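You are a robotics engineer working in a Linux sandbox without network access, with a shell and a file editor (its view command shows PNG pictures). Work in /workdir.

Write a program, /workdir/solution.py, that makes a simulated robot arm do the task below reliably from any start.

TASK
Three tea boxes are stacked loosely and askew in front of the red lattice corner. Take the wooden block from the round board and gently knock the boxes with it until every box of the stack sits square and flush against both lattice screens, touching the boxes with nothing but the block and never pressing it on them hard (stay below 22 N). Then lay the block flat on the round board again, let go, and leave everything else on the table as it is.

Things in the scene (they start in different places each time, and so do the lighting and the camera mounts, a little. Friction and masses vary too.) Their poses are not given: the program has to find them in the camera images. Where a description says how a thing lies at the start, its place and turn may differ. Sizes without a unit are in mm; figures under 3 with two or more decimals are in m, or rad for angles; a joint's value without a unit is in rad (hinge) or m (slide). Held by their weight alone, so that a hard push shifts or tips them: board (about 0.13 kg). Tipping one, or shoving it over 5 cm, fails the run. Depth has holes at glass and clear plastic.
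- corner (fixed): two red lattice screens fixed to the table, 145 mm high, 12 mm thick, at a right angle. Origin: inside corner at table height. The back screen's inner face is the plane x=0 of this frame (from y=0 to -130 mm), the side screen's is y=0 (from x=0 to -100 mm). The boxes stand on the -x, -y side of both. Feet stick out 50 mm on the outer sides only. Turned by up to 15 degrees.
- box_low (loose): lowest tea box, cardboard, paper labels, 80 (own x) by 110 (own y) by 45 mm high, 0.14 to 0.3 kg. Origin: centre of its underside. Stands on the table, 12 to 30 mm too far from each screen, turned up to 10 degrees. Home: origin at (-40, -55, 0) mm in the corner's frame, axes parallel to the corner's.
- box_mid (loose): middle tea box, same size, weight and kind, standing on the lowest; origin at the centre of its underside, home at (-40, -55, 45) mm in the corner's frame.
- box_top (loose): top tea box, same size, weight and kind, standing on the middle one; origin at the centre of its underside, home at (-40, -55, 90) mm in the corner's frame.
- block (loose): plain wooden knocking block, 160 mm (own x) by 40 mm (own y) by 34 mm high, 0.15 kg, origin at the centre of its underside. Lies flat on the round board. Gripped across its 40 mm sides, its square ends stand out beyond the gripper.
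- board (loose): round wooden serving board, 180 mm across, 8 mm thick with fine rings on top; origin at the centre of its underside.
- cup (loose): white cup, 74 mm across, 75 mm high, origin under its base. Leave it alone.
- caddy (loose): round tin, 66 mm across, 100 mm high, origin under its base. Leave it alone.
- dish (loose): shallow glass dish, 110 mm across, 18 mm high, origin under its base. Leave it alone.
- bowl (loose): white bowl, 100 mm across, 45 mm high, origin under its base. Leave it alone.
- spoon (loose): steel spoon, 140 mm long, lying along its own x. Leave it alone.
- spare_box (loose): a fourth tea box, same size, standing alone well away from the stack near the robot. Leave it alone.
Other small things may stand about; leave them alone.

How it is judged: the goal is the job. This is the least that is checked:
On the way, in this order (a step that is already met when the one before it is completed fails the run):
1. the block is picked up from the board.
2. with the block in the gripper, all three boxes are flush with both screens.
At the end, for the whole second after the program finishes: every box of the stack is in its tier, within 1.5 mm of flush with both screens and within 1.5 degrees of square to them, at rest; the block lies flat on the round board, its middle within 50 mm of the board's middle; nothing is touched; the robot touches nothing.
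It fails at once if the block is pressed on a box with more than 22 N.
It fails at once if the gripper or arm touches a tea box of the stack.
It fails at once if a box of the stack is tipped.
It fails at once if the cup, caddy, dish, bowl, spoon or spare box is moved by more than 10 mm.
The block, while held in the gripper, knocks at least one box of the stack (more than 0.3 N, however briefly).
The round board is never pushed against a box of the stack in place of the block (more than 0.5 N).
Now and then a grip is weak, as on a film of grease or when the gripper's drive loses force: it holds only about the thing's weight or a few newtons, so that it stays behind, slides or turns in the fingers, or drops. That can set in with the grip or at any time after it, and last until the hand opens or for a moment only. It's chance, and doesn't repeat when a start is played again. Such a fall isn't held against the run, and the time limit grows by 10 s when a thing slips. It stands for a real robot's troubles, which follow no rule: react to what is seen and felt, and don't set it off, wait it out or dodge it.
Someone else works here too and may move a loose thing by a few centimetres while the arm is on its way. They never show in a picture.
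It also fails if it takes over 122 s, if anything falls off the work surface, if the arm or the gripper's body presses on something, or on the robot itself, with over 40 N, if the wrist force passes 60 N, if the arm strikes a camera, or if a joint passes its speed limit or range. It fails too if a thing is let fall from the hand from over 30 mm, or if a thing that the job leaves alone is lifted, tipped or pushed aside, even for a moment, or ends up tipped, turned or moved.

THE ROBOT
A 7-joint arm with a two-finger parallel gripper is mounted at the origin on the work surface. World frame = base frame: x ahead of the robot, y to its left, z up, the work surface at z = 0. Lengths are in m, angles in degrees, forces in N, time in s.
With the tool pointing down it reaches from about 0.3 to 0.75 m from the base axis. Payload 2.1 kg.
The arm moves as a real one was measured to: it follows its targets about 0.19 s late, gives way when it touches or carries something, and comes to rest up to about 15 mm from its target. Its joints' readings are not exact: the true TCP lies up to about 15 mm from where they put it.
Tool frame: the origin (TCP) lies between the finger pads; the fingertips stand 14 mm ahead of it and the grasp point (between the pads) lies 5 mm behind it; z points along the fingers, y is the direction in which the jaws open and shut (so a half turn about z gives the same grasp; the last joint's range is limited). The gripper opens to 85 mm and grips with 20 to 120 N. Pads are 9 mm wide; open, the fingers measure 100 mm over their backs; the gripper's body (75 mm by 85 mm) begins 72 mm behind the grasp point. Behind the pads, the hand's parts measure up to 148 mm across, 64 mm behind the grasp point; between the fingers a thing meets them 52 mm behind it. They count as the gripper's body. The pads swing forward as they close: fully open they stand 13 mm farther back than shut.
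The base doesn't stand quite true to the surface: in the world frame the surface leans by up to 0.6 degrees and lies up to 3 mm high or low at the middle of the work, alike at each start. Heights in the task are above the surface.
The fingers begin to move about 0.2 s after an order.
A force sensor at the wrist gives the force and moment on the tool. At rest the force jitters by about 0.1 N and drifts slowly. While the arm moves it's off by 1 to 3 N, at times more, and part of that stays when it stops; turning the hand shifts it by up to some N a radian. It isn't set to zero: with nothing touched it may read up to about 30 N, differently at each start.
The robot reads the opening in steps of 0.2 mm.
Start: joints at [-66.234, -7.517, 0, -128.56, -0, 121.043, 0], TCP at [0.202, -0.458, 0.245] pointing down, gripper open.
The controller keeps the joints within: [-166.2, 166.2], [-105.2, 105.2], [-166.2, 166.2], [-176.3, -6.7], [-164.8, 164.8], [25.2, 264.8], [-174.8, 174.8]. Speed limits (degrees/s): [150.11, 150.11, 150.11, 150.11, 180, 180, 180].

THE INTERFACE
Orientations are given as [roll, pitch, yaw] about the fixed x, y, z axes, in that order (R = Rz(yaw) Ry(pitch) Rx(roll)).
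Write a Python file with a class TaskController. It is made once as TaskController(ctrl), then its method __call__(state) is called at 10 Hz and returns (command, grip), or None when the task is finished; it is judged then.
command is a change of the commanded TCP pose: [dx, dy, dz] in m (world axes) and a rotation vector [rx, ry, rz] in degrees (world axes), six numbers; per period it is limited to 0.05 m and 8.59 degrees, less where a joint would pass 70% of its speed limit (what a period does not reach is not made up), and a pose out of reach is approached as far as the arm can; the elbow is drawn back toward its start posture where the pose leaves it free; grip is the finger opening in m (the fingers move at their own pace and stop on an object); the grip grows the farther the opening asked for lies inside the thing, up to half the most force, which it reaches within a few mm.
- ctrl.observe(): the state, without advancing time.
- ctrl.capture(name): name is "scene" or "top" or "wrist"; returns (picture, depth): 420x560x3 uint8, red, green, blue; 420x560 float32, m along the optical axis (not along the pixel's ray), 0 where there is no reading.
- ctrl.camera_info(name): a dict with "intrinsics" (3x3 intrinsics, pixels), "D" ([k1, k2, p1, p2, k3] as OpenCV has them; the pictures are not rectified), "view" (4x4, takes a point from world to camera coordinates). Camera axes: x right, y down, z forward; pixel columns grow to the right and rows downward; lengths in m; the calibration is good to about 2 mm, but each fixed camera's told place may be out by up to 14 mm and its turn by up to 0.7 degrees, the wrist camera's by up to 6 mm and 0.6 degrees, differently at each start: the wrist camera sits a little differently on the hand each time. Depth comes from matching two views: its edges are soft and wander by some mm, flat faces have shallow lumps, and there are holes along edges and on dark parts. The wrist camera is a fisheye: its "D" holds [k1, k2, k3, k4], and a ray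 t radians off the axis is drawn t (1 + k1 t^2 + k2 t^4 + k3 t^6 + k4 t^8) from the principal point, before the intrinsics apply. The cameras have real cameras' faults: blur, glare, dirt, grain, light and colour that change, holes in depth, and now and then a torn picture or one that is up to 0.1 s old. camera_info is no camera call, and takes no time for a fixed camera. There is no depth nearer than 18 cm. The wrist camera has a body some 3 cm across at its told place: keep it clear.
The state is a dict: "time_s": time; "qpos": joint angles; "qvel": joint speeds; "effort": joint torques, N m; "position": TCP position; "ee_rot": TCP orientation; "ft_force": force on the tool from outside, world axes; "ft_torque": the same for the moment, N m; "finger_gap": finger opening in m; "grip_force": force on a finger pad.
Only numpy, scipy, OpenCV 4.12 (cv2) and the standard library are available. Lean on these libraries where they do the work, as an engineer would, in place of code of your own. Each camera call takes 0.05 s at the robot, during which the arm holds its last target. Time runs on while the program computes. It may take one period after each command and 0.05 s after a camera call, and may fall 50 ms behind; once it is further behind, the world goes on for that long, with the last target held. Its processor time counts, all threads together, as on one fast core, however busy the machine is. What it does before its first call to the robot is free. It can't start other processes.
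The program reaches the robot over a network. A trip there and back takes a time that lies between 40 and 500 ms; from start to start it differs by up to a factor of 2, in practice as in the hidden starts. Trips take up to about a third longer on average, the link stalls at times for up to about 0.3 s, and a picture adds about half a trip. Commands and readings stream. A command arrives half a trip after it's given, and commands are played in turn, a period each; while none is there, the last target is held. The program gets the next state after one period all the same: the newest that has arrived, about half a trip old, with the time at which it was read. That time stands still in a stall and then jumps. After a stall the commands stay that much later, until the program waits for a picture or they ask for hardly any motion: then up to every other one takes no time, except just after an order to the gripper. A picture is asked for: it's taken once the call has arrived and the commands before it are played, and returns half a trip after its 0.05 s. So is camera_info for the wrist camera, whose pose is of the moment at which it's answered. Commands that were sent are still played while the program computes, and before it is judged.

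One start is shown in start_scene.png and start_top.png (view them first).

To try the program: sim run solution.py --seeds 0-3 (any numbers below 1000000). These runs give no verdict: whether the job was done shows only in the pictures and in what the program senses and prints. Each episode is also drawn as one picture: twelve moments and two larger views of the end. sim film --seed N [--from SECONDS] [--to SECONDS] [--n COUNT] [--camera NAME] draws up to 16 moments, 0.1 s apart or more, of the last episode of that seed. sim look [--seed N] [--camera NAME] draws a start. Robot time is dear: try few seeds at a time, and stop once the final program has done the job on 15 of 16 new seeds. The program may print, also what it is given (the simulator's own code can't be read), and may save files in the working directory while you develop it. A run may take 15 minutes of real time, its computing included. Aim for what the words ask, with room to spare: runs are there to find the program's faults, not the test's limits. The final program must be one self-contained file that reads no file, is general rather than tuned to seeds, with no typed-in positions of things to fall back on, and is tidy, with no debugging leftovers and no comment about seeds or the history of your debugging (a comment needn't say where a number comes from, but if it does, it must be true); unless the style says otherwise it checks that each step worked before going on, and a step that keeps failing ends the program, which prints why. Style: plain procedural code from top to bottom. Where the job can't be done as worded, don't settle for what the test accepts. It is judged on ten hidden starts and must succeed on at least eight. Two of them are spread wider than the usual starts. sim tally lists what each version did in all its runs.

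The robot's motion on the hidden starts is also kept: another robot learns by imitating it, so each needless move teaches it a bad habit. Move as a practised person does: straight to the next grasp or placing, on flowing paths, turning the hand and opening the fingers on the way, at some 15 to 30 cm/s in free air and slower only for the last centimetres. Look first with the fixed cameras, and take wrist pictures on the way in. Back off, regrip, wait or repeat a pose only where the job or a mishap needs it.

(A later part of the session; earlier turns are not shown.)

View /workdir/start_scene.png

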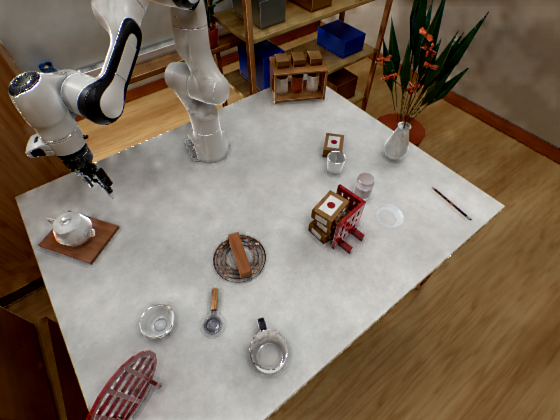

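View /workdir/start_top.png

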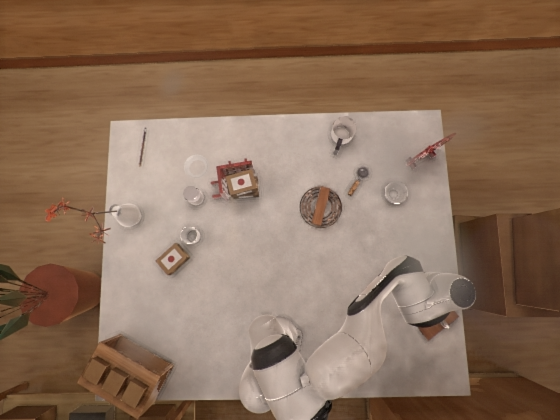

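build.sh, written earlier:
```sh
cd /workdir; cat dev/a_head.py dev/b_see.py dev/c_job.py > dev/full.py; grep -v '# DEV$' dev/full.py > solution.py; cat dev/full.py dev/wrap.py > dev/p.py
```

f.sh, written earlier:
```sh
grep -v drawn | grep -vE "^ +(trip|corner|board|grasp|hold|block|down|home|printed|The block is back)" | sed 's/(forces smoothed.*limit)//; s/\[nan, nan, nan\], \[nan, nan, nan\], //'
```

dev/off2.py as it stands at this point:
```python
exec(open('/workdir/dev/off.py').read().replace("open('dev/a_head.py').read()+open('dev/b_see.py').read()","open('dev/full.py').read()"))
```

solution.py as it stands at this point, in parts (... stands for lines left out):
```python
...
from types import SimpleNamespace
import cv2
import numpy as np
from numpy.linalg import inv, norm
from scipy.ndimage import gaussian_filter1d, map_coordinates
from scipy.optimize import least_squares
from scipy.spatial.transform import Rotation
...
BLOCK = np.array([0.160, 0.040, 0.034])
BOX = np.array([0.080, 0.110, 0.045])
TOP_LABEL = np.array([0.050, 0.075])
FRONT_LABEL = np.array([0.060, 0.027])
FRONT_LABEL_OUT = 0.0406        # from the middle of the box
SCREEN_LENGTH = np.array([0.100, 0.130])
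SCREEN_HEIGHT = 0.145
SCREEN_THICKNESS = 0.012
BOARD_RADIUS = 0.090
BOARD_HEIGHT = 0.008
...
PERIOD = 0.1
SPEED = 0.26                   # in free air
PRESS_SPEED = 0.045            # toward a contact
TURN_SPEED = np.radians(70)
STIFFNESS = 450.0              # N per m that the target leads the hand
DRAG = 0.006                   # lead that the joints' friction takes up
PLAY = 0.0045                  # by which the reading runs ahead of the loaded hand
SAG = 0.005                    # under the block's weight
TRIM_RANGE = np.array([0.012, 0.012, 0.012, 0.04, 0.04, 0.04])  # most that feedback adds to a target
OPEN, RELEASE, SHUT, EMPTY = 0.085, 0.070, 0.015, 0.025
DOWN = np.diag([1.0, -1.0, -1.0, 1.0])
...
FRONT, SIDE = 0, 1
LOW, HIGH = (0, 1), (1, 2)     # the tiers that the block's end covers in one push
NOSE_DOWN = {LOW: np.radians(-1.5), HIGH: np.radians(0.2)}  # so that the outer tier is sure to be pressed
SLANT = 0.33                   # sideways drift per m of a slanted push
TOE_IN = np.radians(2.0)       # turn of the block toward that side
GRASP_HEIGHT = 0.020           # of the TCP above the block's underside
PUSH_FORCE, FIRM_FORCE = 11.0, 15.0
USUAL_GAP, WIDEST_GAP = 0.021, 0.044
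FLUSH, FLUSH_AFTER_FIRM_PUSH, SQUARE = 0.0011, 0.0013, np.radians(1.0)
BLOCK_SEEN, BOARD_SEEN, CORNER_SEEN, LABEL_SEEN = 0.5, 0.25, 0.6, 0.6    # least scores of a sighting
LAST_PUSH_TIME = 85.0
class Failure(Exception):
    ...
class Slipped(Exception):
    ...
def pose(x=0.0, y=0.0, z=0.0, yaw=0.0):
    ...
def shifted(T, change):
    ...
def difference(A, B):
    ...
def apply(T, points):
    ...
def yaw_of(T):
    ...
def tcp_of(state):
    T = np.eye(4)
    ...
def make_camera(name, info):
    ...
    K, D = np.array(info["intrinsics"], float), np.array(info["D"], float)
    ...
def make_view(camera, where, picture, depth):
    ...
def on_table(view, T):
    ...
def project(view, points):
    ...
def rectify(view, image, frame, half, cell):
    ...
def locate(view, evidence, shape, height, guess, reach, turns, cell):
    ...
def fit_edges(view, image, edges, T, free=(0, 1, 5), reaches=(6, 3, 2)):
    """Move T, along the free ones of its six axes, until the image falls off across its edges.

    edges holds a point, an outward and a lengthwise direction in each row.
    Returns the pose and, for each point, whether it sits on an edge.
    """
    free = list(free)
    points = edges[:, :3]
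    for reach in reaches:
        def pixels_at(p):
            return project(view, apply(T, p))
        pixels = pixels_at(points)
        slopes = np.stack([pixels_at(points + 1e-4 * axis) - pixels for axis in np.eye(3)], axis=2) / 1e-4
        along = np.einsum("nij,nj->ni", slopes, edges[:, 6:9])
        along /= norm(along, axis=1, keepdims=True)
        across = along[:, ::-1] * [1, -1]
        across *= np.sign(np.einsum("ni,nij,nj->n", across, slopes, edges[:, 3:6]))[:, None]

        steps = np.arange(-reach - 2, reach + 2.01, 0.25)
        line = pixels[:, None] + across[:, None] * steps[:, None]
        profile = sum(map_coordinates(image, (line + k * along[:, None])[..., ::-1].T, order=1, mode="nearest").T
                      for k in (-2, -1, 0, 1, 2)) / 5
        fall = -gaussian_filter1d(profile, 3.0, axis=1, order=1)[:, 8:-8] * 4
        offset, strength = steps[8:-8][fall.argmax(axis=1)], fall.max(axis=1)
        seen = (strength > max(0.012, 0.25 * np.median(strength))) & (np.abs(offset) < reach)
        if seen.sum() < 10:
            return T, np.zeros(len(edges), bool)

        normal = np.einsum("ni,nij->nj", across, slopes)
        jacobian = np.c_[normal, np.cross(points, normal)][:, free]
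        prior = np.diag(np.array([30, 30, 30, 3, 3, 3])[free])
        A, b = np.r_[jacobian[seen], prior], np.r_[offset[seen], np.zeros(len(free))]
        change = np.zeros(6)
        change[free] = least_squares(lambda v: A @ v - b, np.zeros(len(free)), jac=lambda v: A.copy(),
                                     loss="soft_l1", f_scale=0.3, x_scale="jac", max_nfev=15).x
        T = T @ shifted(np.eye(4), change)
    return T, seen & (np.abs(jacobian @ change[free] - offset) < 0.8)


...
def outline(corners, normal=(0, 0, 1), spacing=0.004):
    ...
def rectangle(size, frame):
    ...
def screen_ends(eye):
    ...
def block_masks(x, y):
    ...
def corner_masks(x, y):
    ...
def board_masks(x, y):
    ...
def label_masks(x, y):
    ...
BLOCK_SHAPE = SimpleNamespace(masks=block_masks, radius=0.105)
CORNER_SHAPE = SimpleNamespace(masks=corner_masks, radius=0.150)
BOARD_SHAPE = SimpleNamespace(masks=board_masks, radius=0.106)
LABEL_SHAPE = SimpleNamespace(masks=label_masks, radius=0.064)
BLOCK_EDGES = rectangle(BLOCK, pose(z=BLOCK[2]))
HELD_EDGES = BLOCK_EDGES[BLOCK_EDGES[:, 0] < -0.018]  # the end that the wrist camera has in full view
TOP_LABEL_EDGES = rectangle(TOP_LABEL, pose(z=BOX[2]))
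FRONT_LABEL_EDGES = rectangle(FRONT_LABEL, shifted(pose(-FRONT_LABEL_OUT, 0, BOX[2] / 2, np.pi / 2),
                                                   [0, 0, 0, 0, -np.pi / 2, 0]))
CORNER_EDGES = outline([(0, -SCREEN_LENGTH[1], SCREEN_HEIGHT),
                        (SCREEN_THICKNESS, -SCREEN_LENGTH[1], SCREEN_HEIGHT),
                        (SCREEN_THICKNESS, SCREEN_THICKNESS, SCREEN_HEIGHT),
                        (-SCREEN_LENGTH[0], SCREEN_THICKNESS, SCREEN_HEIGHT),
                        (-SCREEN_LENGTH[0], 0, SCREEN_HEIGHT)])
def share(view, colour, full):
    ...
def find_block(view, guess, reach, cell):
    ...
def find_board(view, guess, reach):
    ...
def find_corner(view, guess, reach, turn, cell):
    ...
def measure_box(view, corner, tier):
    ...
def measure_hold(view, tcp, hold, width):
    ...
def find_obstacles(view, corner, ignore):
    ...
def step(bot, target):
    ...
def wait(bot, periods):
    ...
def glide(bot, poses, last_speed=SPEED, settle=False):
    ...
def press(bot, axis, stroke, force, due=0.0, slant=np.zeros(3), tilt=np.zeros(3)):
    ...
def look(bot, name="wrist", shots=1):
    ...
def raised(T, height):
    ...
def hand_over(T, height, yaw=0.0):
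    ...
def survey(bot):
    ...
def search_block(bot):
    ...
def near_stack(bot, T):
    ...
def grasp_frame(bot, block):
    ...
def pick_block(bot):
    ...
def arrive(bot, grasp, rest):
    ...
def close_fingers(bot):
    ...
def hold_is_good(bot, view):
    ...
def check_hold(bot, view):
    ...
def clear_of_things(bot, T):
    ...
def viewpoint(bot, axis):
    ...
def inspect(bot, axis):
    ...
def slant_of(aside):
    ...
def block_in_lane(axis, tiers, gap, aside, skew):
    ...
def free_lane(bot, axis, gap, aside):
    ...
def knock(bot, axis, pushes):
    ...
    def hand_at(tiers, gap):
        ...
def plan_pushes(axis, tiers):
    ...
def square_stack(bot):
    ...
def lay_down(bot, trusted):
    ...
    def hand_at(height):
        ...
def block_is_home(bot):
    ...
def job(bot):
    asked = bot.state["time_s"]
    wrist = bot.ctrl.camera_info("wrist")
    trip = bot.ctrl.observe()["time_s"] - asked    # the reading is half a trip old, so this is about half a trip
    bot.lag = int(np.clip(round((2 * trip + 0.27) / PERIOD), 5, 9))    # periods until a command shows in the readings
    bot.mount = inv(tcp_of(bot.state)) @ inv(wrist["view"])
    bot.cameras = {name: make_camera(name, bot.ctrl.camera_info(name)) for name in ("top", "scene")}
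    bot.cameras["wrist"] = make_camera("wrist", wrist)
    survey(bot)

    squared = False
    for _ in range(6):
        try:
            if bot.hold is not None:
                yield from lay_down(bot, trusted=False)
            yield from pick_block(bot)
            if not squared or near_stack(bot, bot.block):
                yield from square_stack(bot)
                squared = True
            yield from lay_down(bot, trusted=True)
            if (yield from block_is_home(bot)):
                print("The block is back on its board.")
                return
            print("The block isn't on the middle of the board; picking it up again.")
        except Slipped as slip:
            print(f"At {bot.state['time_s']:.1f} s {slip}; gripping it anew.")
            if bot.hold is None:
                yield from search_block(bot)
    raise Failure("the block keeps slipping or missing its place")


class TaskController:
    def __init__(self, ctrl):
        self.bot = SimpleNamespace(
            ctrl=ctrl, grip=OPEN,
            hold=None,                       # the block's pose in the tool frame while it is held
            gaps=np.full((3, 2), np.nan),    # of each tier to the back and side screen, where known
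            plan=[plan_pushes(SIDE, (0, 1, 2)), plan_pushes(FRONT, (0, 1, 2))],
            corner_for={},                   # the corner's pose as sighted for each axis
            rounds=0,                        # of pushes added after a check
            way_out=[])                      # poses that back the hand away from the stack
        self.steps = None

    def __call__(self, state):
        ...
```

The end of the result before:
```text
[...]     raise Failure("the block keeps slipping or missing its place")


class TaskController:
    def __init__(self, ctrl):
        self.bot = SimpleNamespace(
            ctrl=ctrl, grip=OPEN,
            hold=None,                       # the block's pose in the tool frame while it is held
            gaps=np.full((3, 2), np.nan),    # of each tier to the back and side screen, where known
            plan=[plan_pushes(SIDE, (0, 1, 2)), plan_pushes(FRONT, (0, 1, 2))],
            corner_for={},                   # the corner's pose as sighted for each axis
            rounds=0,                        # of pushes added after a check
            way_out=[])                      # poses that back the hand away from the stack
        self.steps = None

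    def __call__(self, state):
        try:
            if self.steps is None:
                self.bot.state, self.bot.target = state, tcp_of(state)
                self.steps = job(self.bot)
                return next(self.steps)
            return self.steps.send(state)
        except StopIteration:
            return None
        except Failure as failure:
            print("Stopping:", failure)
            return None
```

```bash
cd /workdir; python3 - <<'E'
p='dev/c_job.py'; s=open(p).read()
old='''    trip = bot.ctrl.observe()["time_s"] - asked    # the reading is half a trip old, so this is about half a trip
    bot.lag = int(np.clip(round((2 * trip + 0.27) / PERIOD), 5, 9))    # periods until a command shows in the readings
'''
new='''    half_trip = bot.ctrl.observe()["time_s"] - asked
    bot.lag = int(np.clip(round((2 * half_trip + 0.27) / PERIOD), 5, 9))    # periods until an order shows in readings
'''
assert old in s
s=s.replace(old,new)
old='''            gaps=np.full((3, 2), np.nan),    # of each tier to the back and side screen, where known
'''
new='''            hold_tilt=None,                  # its tilt in the fingers, as first seen
            width=BLOCK[1],                  # its width between the pads
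'''+old+'''            top_turn=0.0,                    # of the top box against the corner
'''
assert old in s
s=s.replace(old,new)
open(p,'w').write(s)
p='dev/b_see.py'; s=open(p).read()
old='''        def pixels_at(p):
            return project(view, apply(T, p))
        pixels = pixels_at(points)
        slopes = np.stack([pixels_at(points + 1e-4 * axis) - pixels for axis in np.eye(3)], axis=2) / 1e-4
'''
new='''        pixels = project(view, apply(T, points))
        slopes = np.stack([project(view, apply(T, points + 1e-4 * axis)) - pixels for axis in np.eye(3)], axis=2) / 1e-4
'''
assert old in s
s=s.replace(old,new)
open(p,'w').write(s)
E
grep -n "trip" dev/*.py | head; sh dev/build.sh; grep -n "DEV\|seed" solution.py; python3 -m pyflakes solution.py 2>&1 | head; cat dev/f.sh; sim run solution.py --seeds 100-103
```

```text
dev/c_job.py:477:    half_trip = bot.ctrl.observe()["time_s"] - asked
dev/c_job.py:478:    bot.lag = int(np.clip(round((2 * half_trip + 0.27) / PERIOD), 5, 9))    # periods until an order shows in readings
dev/c_job.py:479:    print('  trip', trip, bot.lag)  # DEV
dev/fa.py:824:    trip = bot.ctrl.observe()["time_s"] - asked    # the reading is half a trip old, so this is about half a trip
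dev/fa.py:825:    bot.lag = int(np.clip(round((2 * trip + 0.27) / PERIOD), 5, 9))    # periods until a command shows in the readings
dev/fa.py:826:    print('  trip', trip, bot.lag)  # DEV
dev/fb.py:824:    trip = bot.ctrl.observe()["time_s"] - asked    # the reading is half a trip old, so this is about half a trip
dev/fb.py:825:    bot.lag = int(np.clip(round((2 * trip + 0.27) / PERIOD), 5, 9))    # periods until a command shows in the readings
dev/fb.py:826:    print('  trip', trip, bot.lag)  # DEV
dev/fc.py:824:    trip = bot.ctrl.observe()["time_s"] - asked    # the reading is half a trip old, so this is about half a trip
grep -v drawn | grep -vE "^ +(trip|corner|board|grasp|hold|block|down|home|printed|The block is back)" | sed 's/(forces smoothed.*limit)//; s/\[nan, nan, nan\], \[nan, nan, nan\], //'
seed 100: ran (33.69 s, 0.38 s of it while the program computed)
  peaks (forces smoothed over 0.04 s; joint_speed as a share of its limit): {'wrist_N': 13.04, 'joint_speed': 0.39}
  printed:
    Gaps to the back and side screen, from the bottom up, in mm: [[0.3, 1.0], [0.4, 0.9], [0.2, 0.2]]
    All three boxes are flush and square.
    The block is back on its board.
seed 101: ran (32.64 s, 0.16 s of it while the program computed)
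  peaks (forces smoothed over 0.04 s; joint_speed as a share of its limit): {'wrist_N': 12.81, 'joint_speed': 0.38}
  printed:
    Gaps to the back and side screen, from the bottom up, in mm: [[0.7, 0.5], [0.2, 0.1], [0.0, 0.2]]
    All three boxes are flush and square.
    The block is back on its board.
seed 102: ran (32.12 s, 0.35 s of it while the program computed)
  peaks (forces smoothed over 0.04 s; joint_speed as a share of its limit): {'wrist_N': 13.41, 'joint_speed': 0.41}
  printed:
    Gaps to the back and side screen, from the bottom up, in mm: [[-0.1, 0.2], [-0.1, 0.2], [-0.2, 0.3]]
    All three boxes are flush and square.
    The block is back on its board.
seed 103: ran (33.68 s, 0.28 s of it while the program computed)
  peaks (forces smoothed over 0.04 s; joint_speed as a share of its limit): {'wrist_N': 13.32, 'joint_speed': 0.4}
  printed:
    Gaps to the back and side screen, from the bottom up, in mm: [[0.0, 0.4], [0.6, 0.3], [0.2, 0.2]]
    All three boxes are flush and square.
    The block is back on its board.
seed 100 drawn, picture: /workdir/pics/film_104_100.png
seed 101 drawn, picture: /workdir/pics/film_104_101.png
seed 102 drawn, picture: /workdir/pics/film_104_102.png
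seed 103 drawn, picture: /workdir/pics/film_104_103.png
4 run
```

```bash
cd /workdir; sed -i "s/print('  trip', trip,/print('  trip', half_trip,/" dev/c_job.py; cp solution.py /tmp/s0.py; sh dev/build.sh; cmp solution.py /tmp/s0.py; sim run solution.py --seeds 104-107 | grep -v drawn
```

View /workdir/pics/film_104_100.png

```text
seed 104: ran (32.87 s, 0.32 s of it while the program computed)
  peaks (forces smoothed over 0.04 s; joint_speed as a share of its limit): {'wrist_N': 12.7, 'joint_speed': 0.35}
  printed:
    Gaps to the back and side screen, from the bottom up, in mm: [[0.4, 0.3], [0.3, 0.3], [0.2, 0.3]]
    All three boxes are flush and square.
    The block is back on its board.
seed 105: ran (32.89 s, 0.18 s of it while the program computed)
  peaks (forces smoothed over 0.04 s; joint_speed as a share of its limit): {'wrist_N': 12.04, 'joint_speed': 0.44}
  printed:
    Gaps to the back and side screen, from the bottom up, in mm: [[-0.2, 0.2], [-0.2, 0.2], [-0.2, 0.2]]
    All three boxes are flush and square.
    The block is back on its board.
seed 106: ran (34.07 s, 0.31 s of it while the program computed)
  peaks (forces smoothed over 0.04 s; joint_speed as a share of its limit): {'wrist_N': 12.54, 'joint_speed': 0.45}
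  printed:
    Gaps to the back and side screen, from the bottom up, in mm: [[0.0, 0.1], [0.3, 0.3], [-0.2, 0.2]]
    All three boxes are flush and square.
    The block is back on its board.
seed 107: ran (32.12 s, 0.3 s of it while the program computed)
  peaks (forces smoothed over 0.04 s; joint_speed as a share of its limit): {'wrist_N': 12.49, 'joint_speed': 0.46}
  printed:
    Gaps to the back and side screen, from the bottom up, in mm: [[0.3, 0.4], [0.2, 0.2], [-0.1, 0.5]]
    All three boxes are flush and square.
    The block is back on its board.
4 run
```

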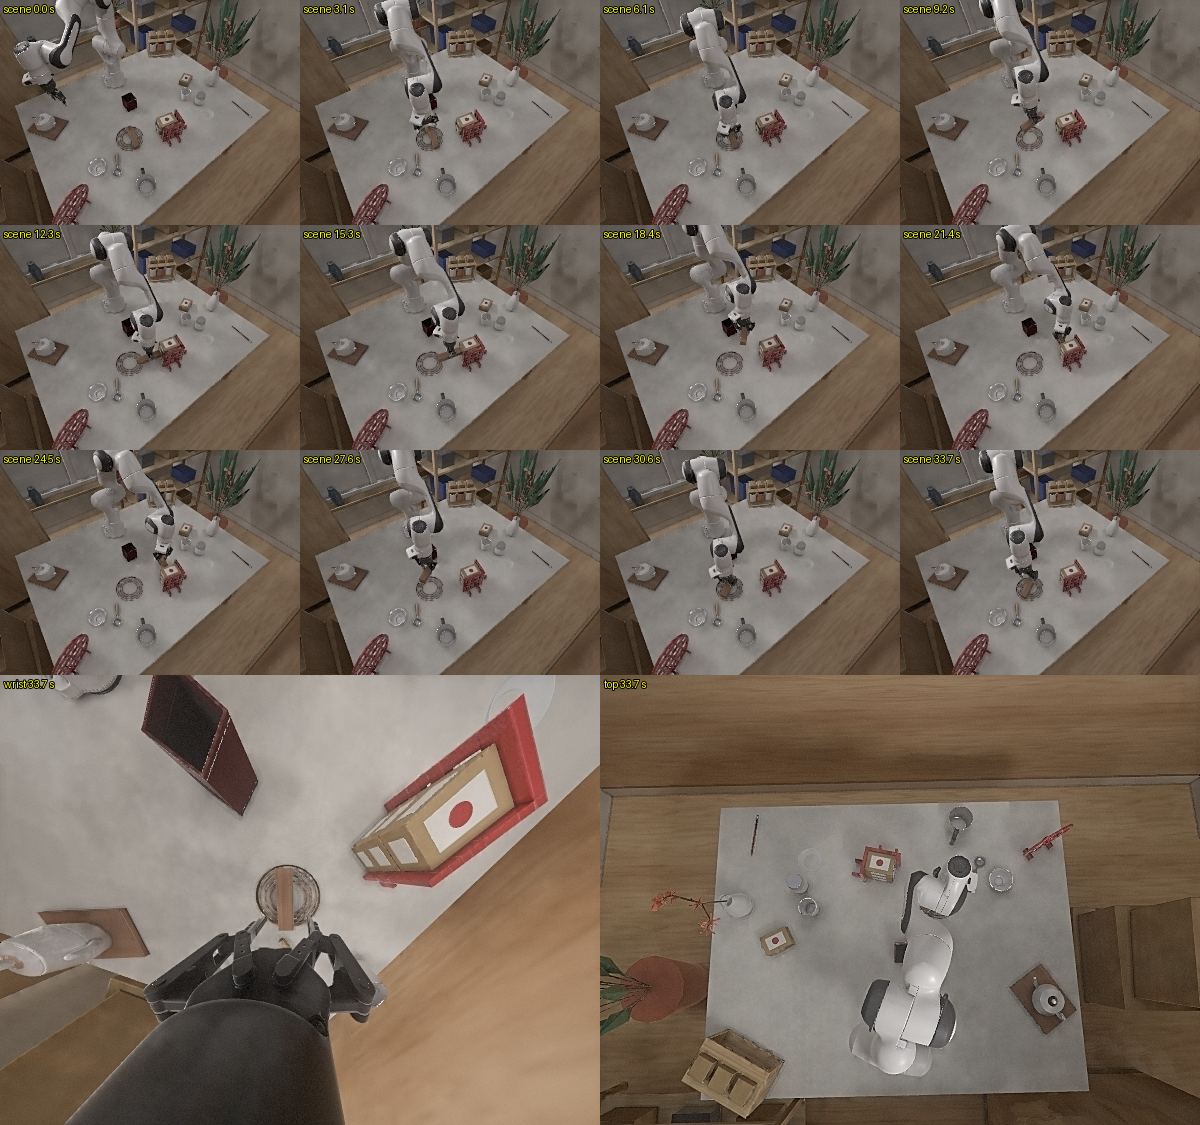

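```bash
cd /workdir; sim run solution.py --seeds 108-111 | grep -v drawn;  sim run solution.py --seeds 112-115 | grep -v drawn
```

```text
seed 108: ran (33.21 s, 0.17 s of it while the program computed)
  peaks (forces smoothed over 0.04 s; joint_speed as a share of its limit): {'wrist_N': 12.62, 'joint_speed': 0.48}
  printed:
    Gaps to the back and side screen, from the bottom up, in mm: [[0.4, 0.6], [0.2, 0.3], [-0.1, 0.2]]
    All three boxes are flush and square.
    The block is back on its board.
seed 109: ran (31.83 s, 0.13 s of it while the program computed)
  peaks (forces smoothed over 0.04 s; joint_speed as a share of its limit): {'wrist_N': 13.3, 'joint_speed': 0.47}
  printed:
    Gaps to the back and side screen, from the bottom up, in mm: [[-0.0, 0.4], [-0.0, 0.2], [0.1, 0.2]]
    All three boxes are flush and square.
    The block is back on its board.
seed 110: ran (35.1 s, 0.21 s of it while the program computed)
  peaks (forces smoothed over 0.04 s; joint_speed as a share of its limit): {'wrist_N': 14.56, 'joint_speed': 0.54}
  printed:
    Gaps to the back and side screen, from the bottom up, in mm: [[0.1, 0.8], [0.2, 0.5], [-0.1, 0.2]]
    All three boxes are flush and square.
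    The block is back on its board.
seed 111: ran (32.21 s, 0.34 s of it while the program computed)
  peaks (forces smoothed over 0.04 s; joint_speed as a share of its limit): {'wrist_N': 12.45, 'joint_speed': 0.39}
  printed:
    Gaps to the back and side screen, from the bottom up, in mm: [[0.9, 0.4], [0.9, 0.5], [0.6, 0.5]]
    All three boxes are flush and square.
    The block is back on its board.
4 run
seed 112: ran (39.94 s, 0.32 s of it while the program computed)
  peaks (forces smoothed over 0.04 s; joint_speed as a share of its limit): {'wrist_N': 15.4, 'joint_speed': 0.51}
  printed:
    Gaps to the back and side screen, from the bottom up, in mm: [[0.7, 1.7], [0.8, 1.0], [0.1, 1.0]]
    Gaps to the back and side screen, from the bottom up, in mm: [[0.2, 0.1], [0.8, 0.1], [0.2, 0.6]]
    All three boxes are flush and square.
    The block is back on its board.
seed 113: ran (38.28 s, 0.38 s of it while the program computed)
  peaks (forces smoothed over 0.04 s; joint_speed as a share of its limit): {'wrist_N': 15.41, 'joint_speed': 0.53}
  printed:
    Gaps to the back and side screen, from the bottom up, in mm: [[0.8, 2.4], [0.8, 0.2], [0.2, 0.2]]
    Gaps to the back and side screen, from the bottom up, in mm: [[0.4, 0.2], [0.9, 0.0], [0.1, 0.2]]
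    All three boxes are flush and square.
    The block is back on its board.
seed 114: ran (34.63 s, 0.2 s of it while the program computed)
  peaks (forces smoothed over 0.04 s; joint_speed as a share of its limit): {'wrist_N': 12.33, 'joint_speed': 0.38}
  printed:
    Gaps to the back and side screen, from the bottom up, in mm: [[0.2, -0.3], [0.2, 0.8], [0.0, 0.3]]
    All three boxes are flush and square.
    The block is back on its board.
seed 115: ran (35.29 s, 0.25 s of it while the program computed)
  peaks (forces smoothed over 0.04 s; joint_speed as a share of its limit): {'wrist_N': 12.31, 'joint_speed': 0.46}
  printed:
    Gaps to the back and side screen, from the bottom up, in mm: [[0.1, 0.2], [0.2, 0.4], [0.1, 0.1]]
    All three boxes are flush and square.
    The block is back on its board.
4 run
```

```bash
cd /workdir; sim tally | tail -40; ls pics | tail -18; python3 - <<'E'
import cv2,glob,numpy as np
ims=[]
for s in range(100,116):
    f=sorted(glob.glob(f'pics/film_*_{s}.png'))[-1]
    im=cv2.imread(f); ims.append(cv2.resize(im[675:,:600],(440,330),interpolation=cv2.INTER_AREA))
cv2.imwrite('dev/a.png',np.vstack([np.hstack(ims[i*4:i*4+4]) for i in range(4)]))
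E
```

View /workdir/dev/a.png

```text
versions 1-5: 48 runs
version 6, dev/p.py: 4 runs, on seeds 1-4; peak wrist force 14 N, highest fall 0 mm, largest shift of a thing to be left alone 0 mm
version 7, dev/p.py: 8 runs, on seeds 9,11,14,18,24-25,33,39; peak wrist force 14 N, highest fall 0 mm, largest shift of a thing to be left alone 0 mm
version 8, dev/p.py: 4 runs, on seeds 9,14,24,33; peak wrist force 17 N, highest fall 0 mm, largest shift of a thing to be left alone 0 mm
version 9, dev/fa.py: 1 runs, on seeds 5; peak wrist force 16 N, highest fall 96 mm, largest shift of a thing to be left alone 0 mm
version 10, dev/fb.py: 1 runs, on seeds 6; peak wrist force 15 N, highest fall 10 mm, largest shift of a thing to be left alone 0 mm
version 11, dev/fc.py: 1 runs, on seeds 7; peak wrist force 12 N, highest fall 0 mm, largest shift of a thing to be left alone 0 mm
version 12, dev/fd.py: 1 runs, on seeds 8; peak wrist force 12 N, highest fall 0 mm, largest shift of a thing to be left alone 0 mm
version 13, dev/p.py: 8 runs, on seeds 14,24,33,40-44; peak wrist force 17 N, highest fall 0 mm, largest shift of a thing to be left alone 0 mm
version 14, dev/p.py: 8 runs, on seeds 9,14,33,41-43,45-46; peak wrist force 17 N, highest fall 0 mm, largest shift of a thing to be left alone 0 mm
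version 15, dev/p.py: 8 runs, on seeds 42-43,45-50; peak wrist force 16 N, highest fall 0 mm, largest shift of a thing to be left alone 0 mm
version 16, dev/p.py: 8 runs, on seeds 42-43,46,50-54; peak wrist force 15 N, highest fall 0 mm, largest shift of a thing to be left alone 0 mm
version 17, solution.py as it stands: 16 runs, on seeds 100-115; peak wrist force 15 N, highest fall 0 mm, largest shift of a thing to be left alone 0 mm
film_76_44.png
film_84_14.png
film_84_33.png
film_84_41.png
film_84_42.png
film_84_43.png
film_84_45.png
film_84_46.png
film_84_9.png
film_92_42.png
film_92_43.png
film_92_45.png
film_92_46.png
film_92_47.png
film_92_48.png
film_92_49.png
film_92_50.png
part_0_24.png
```

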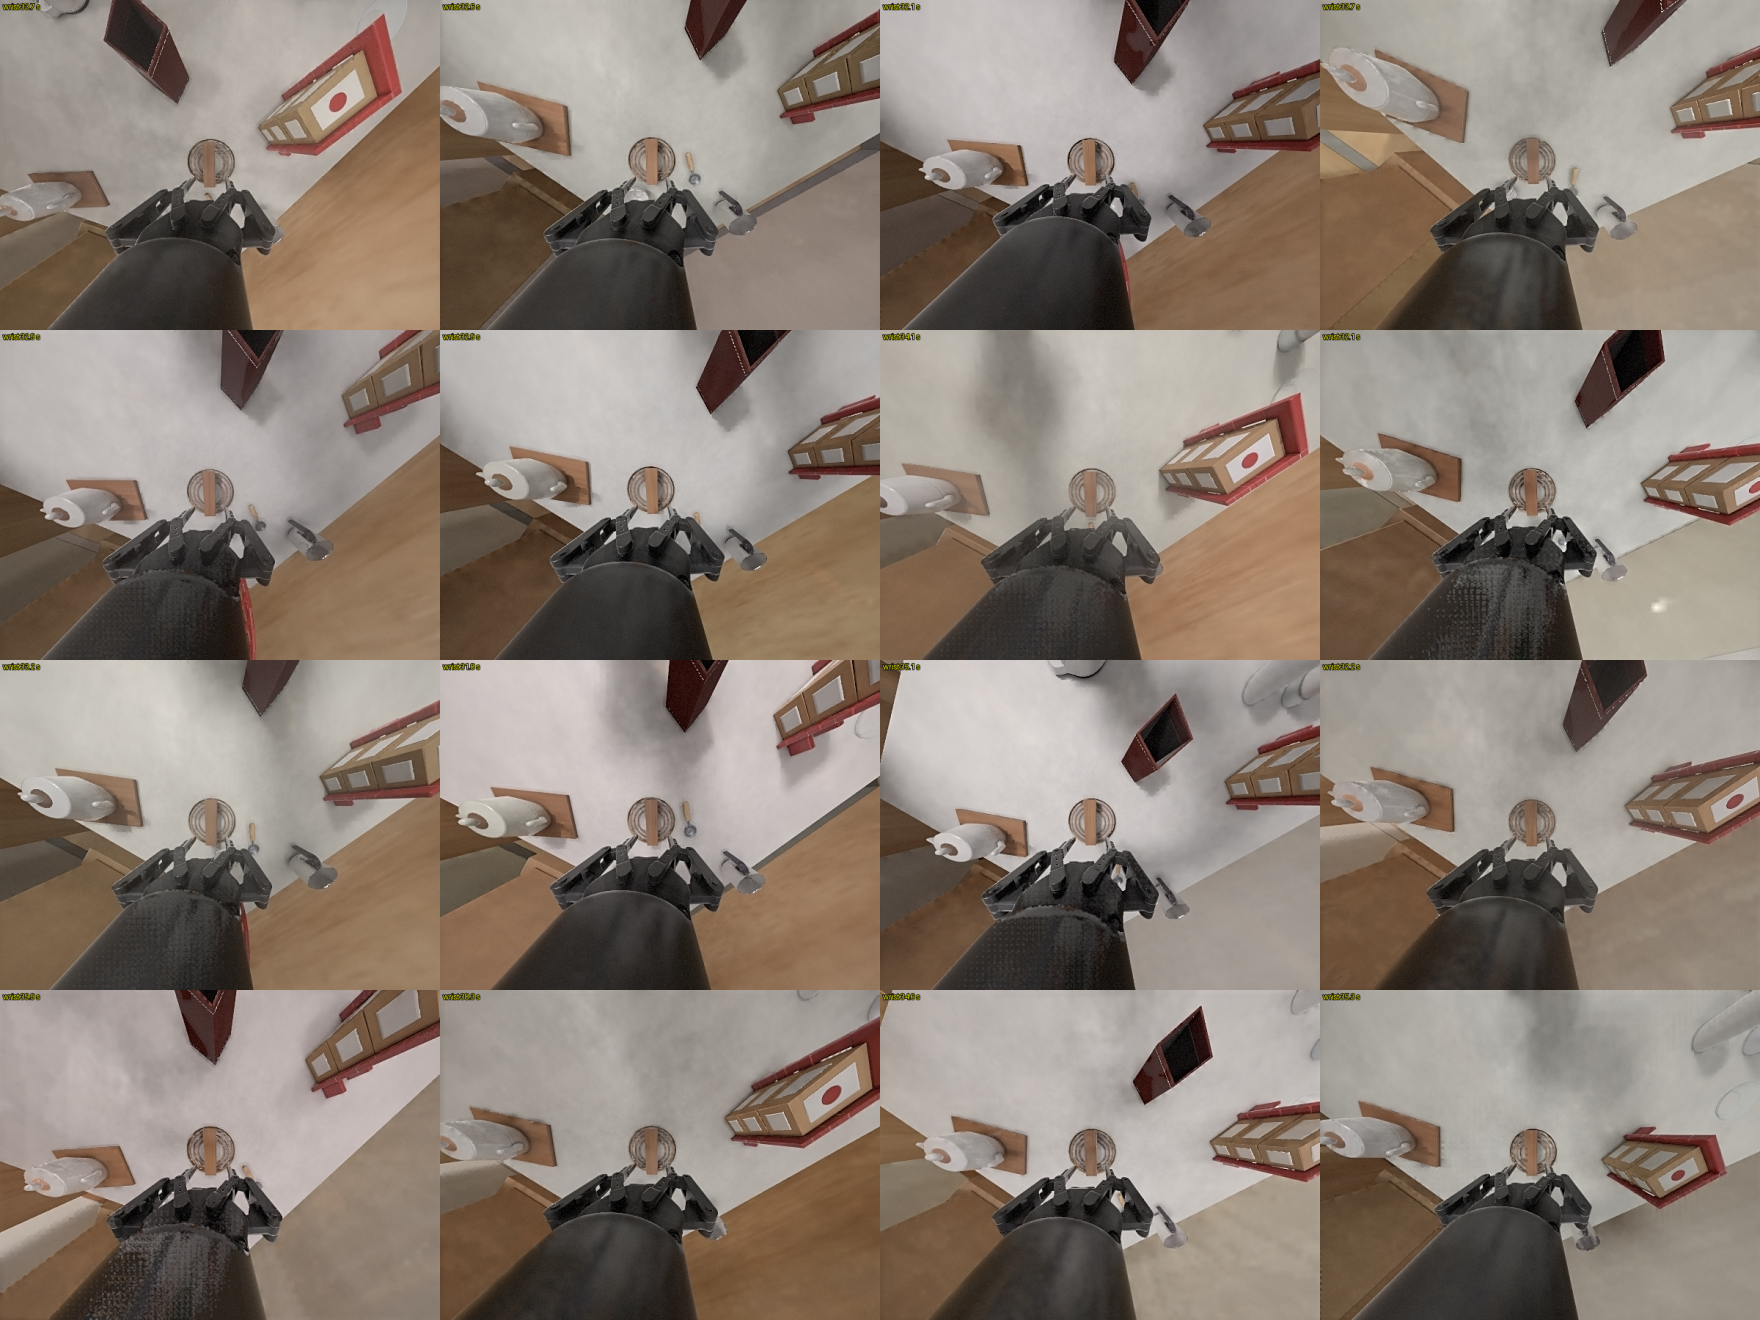

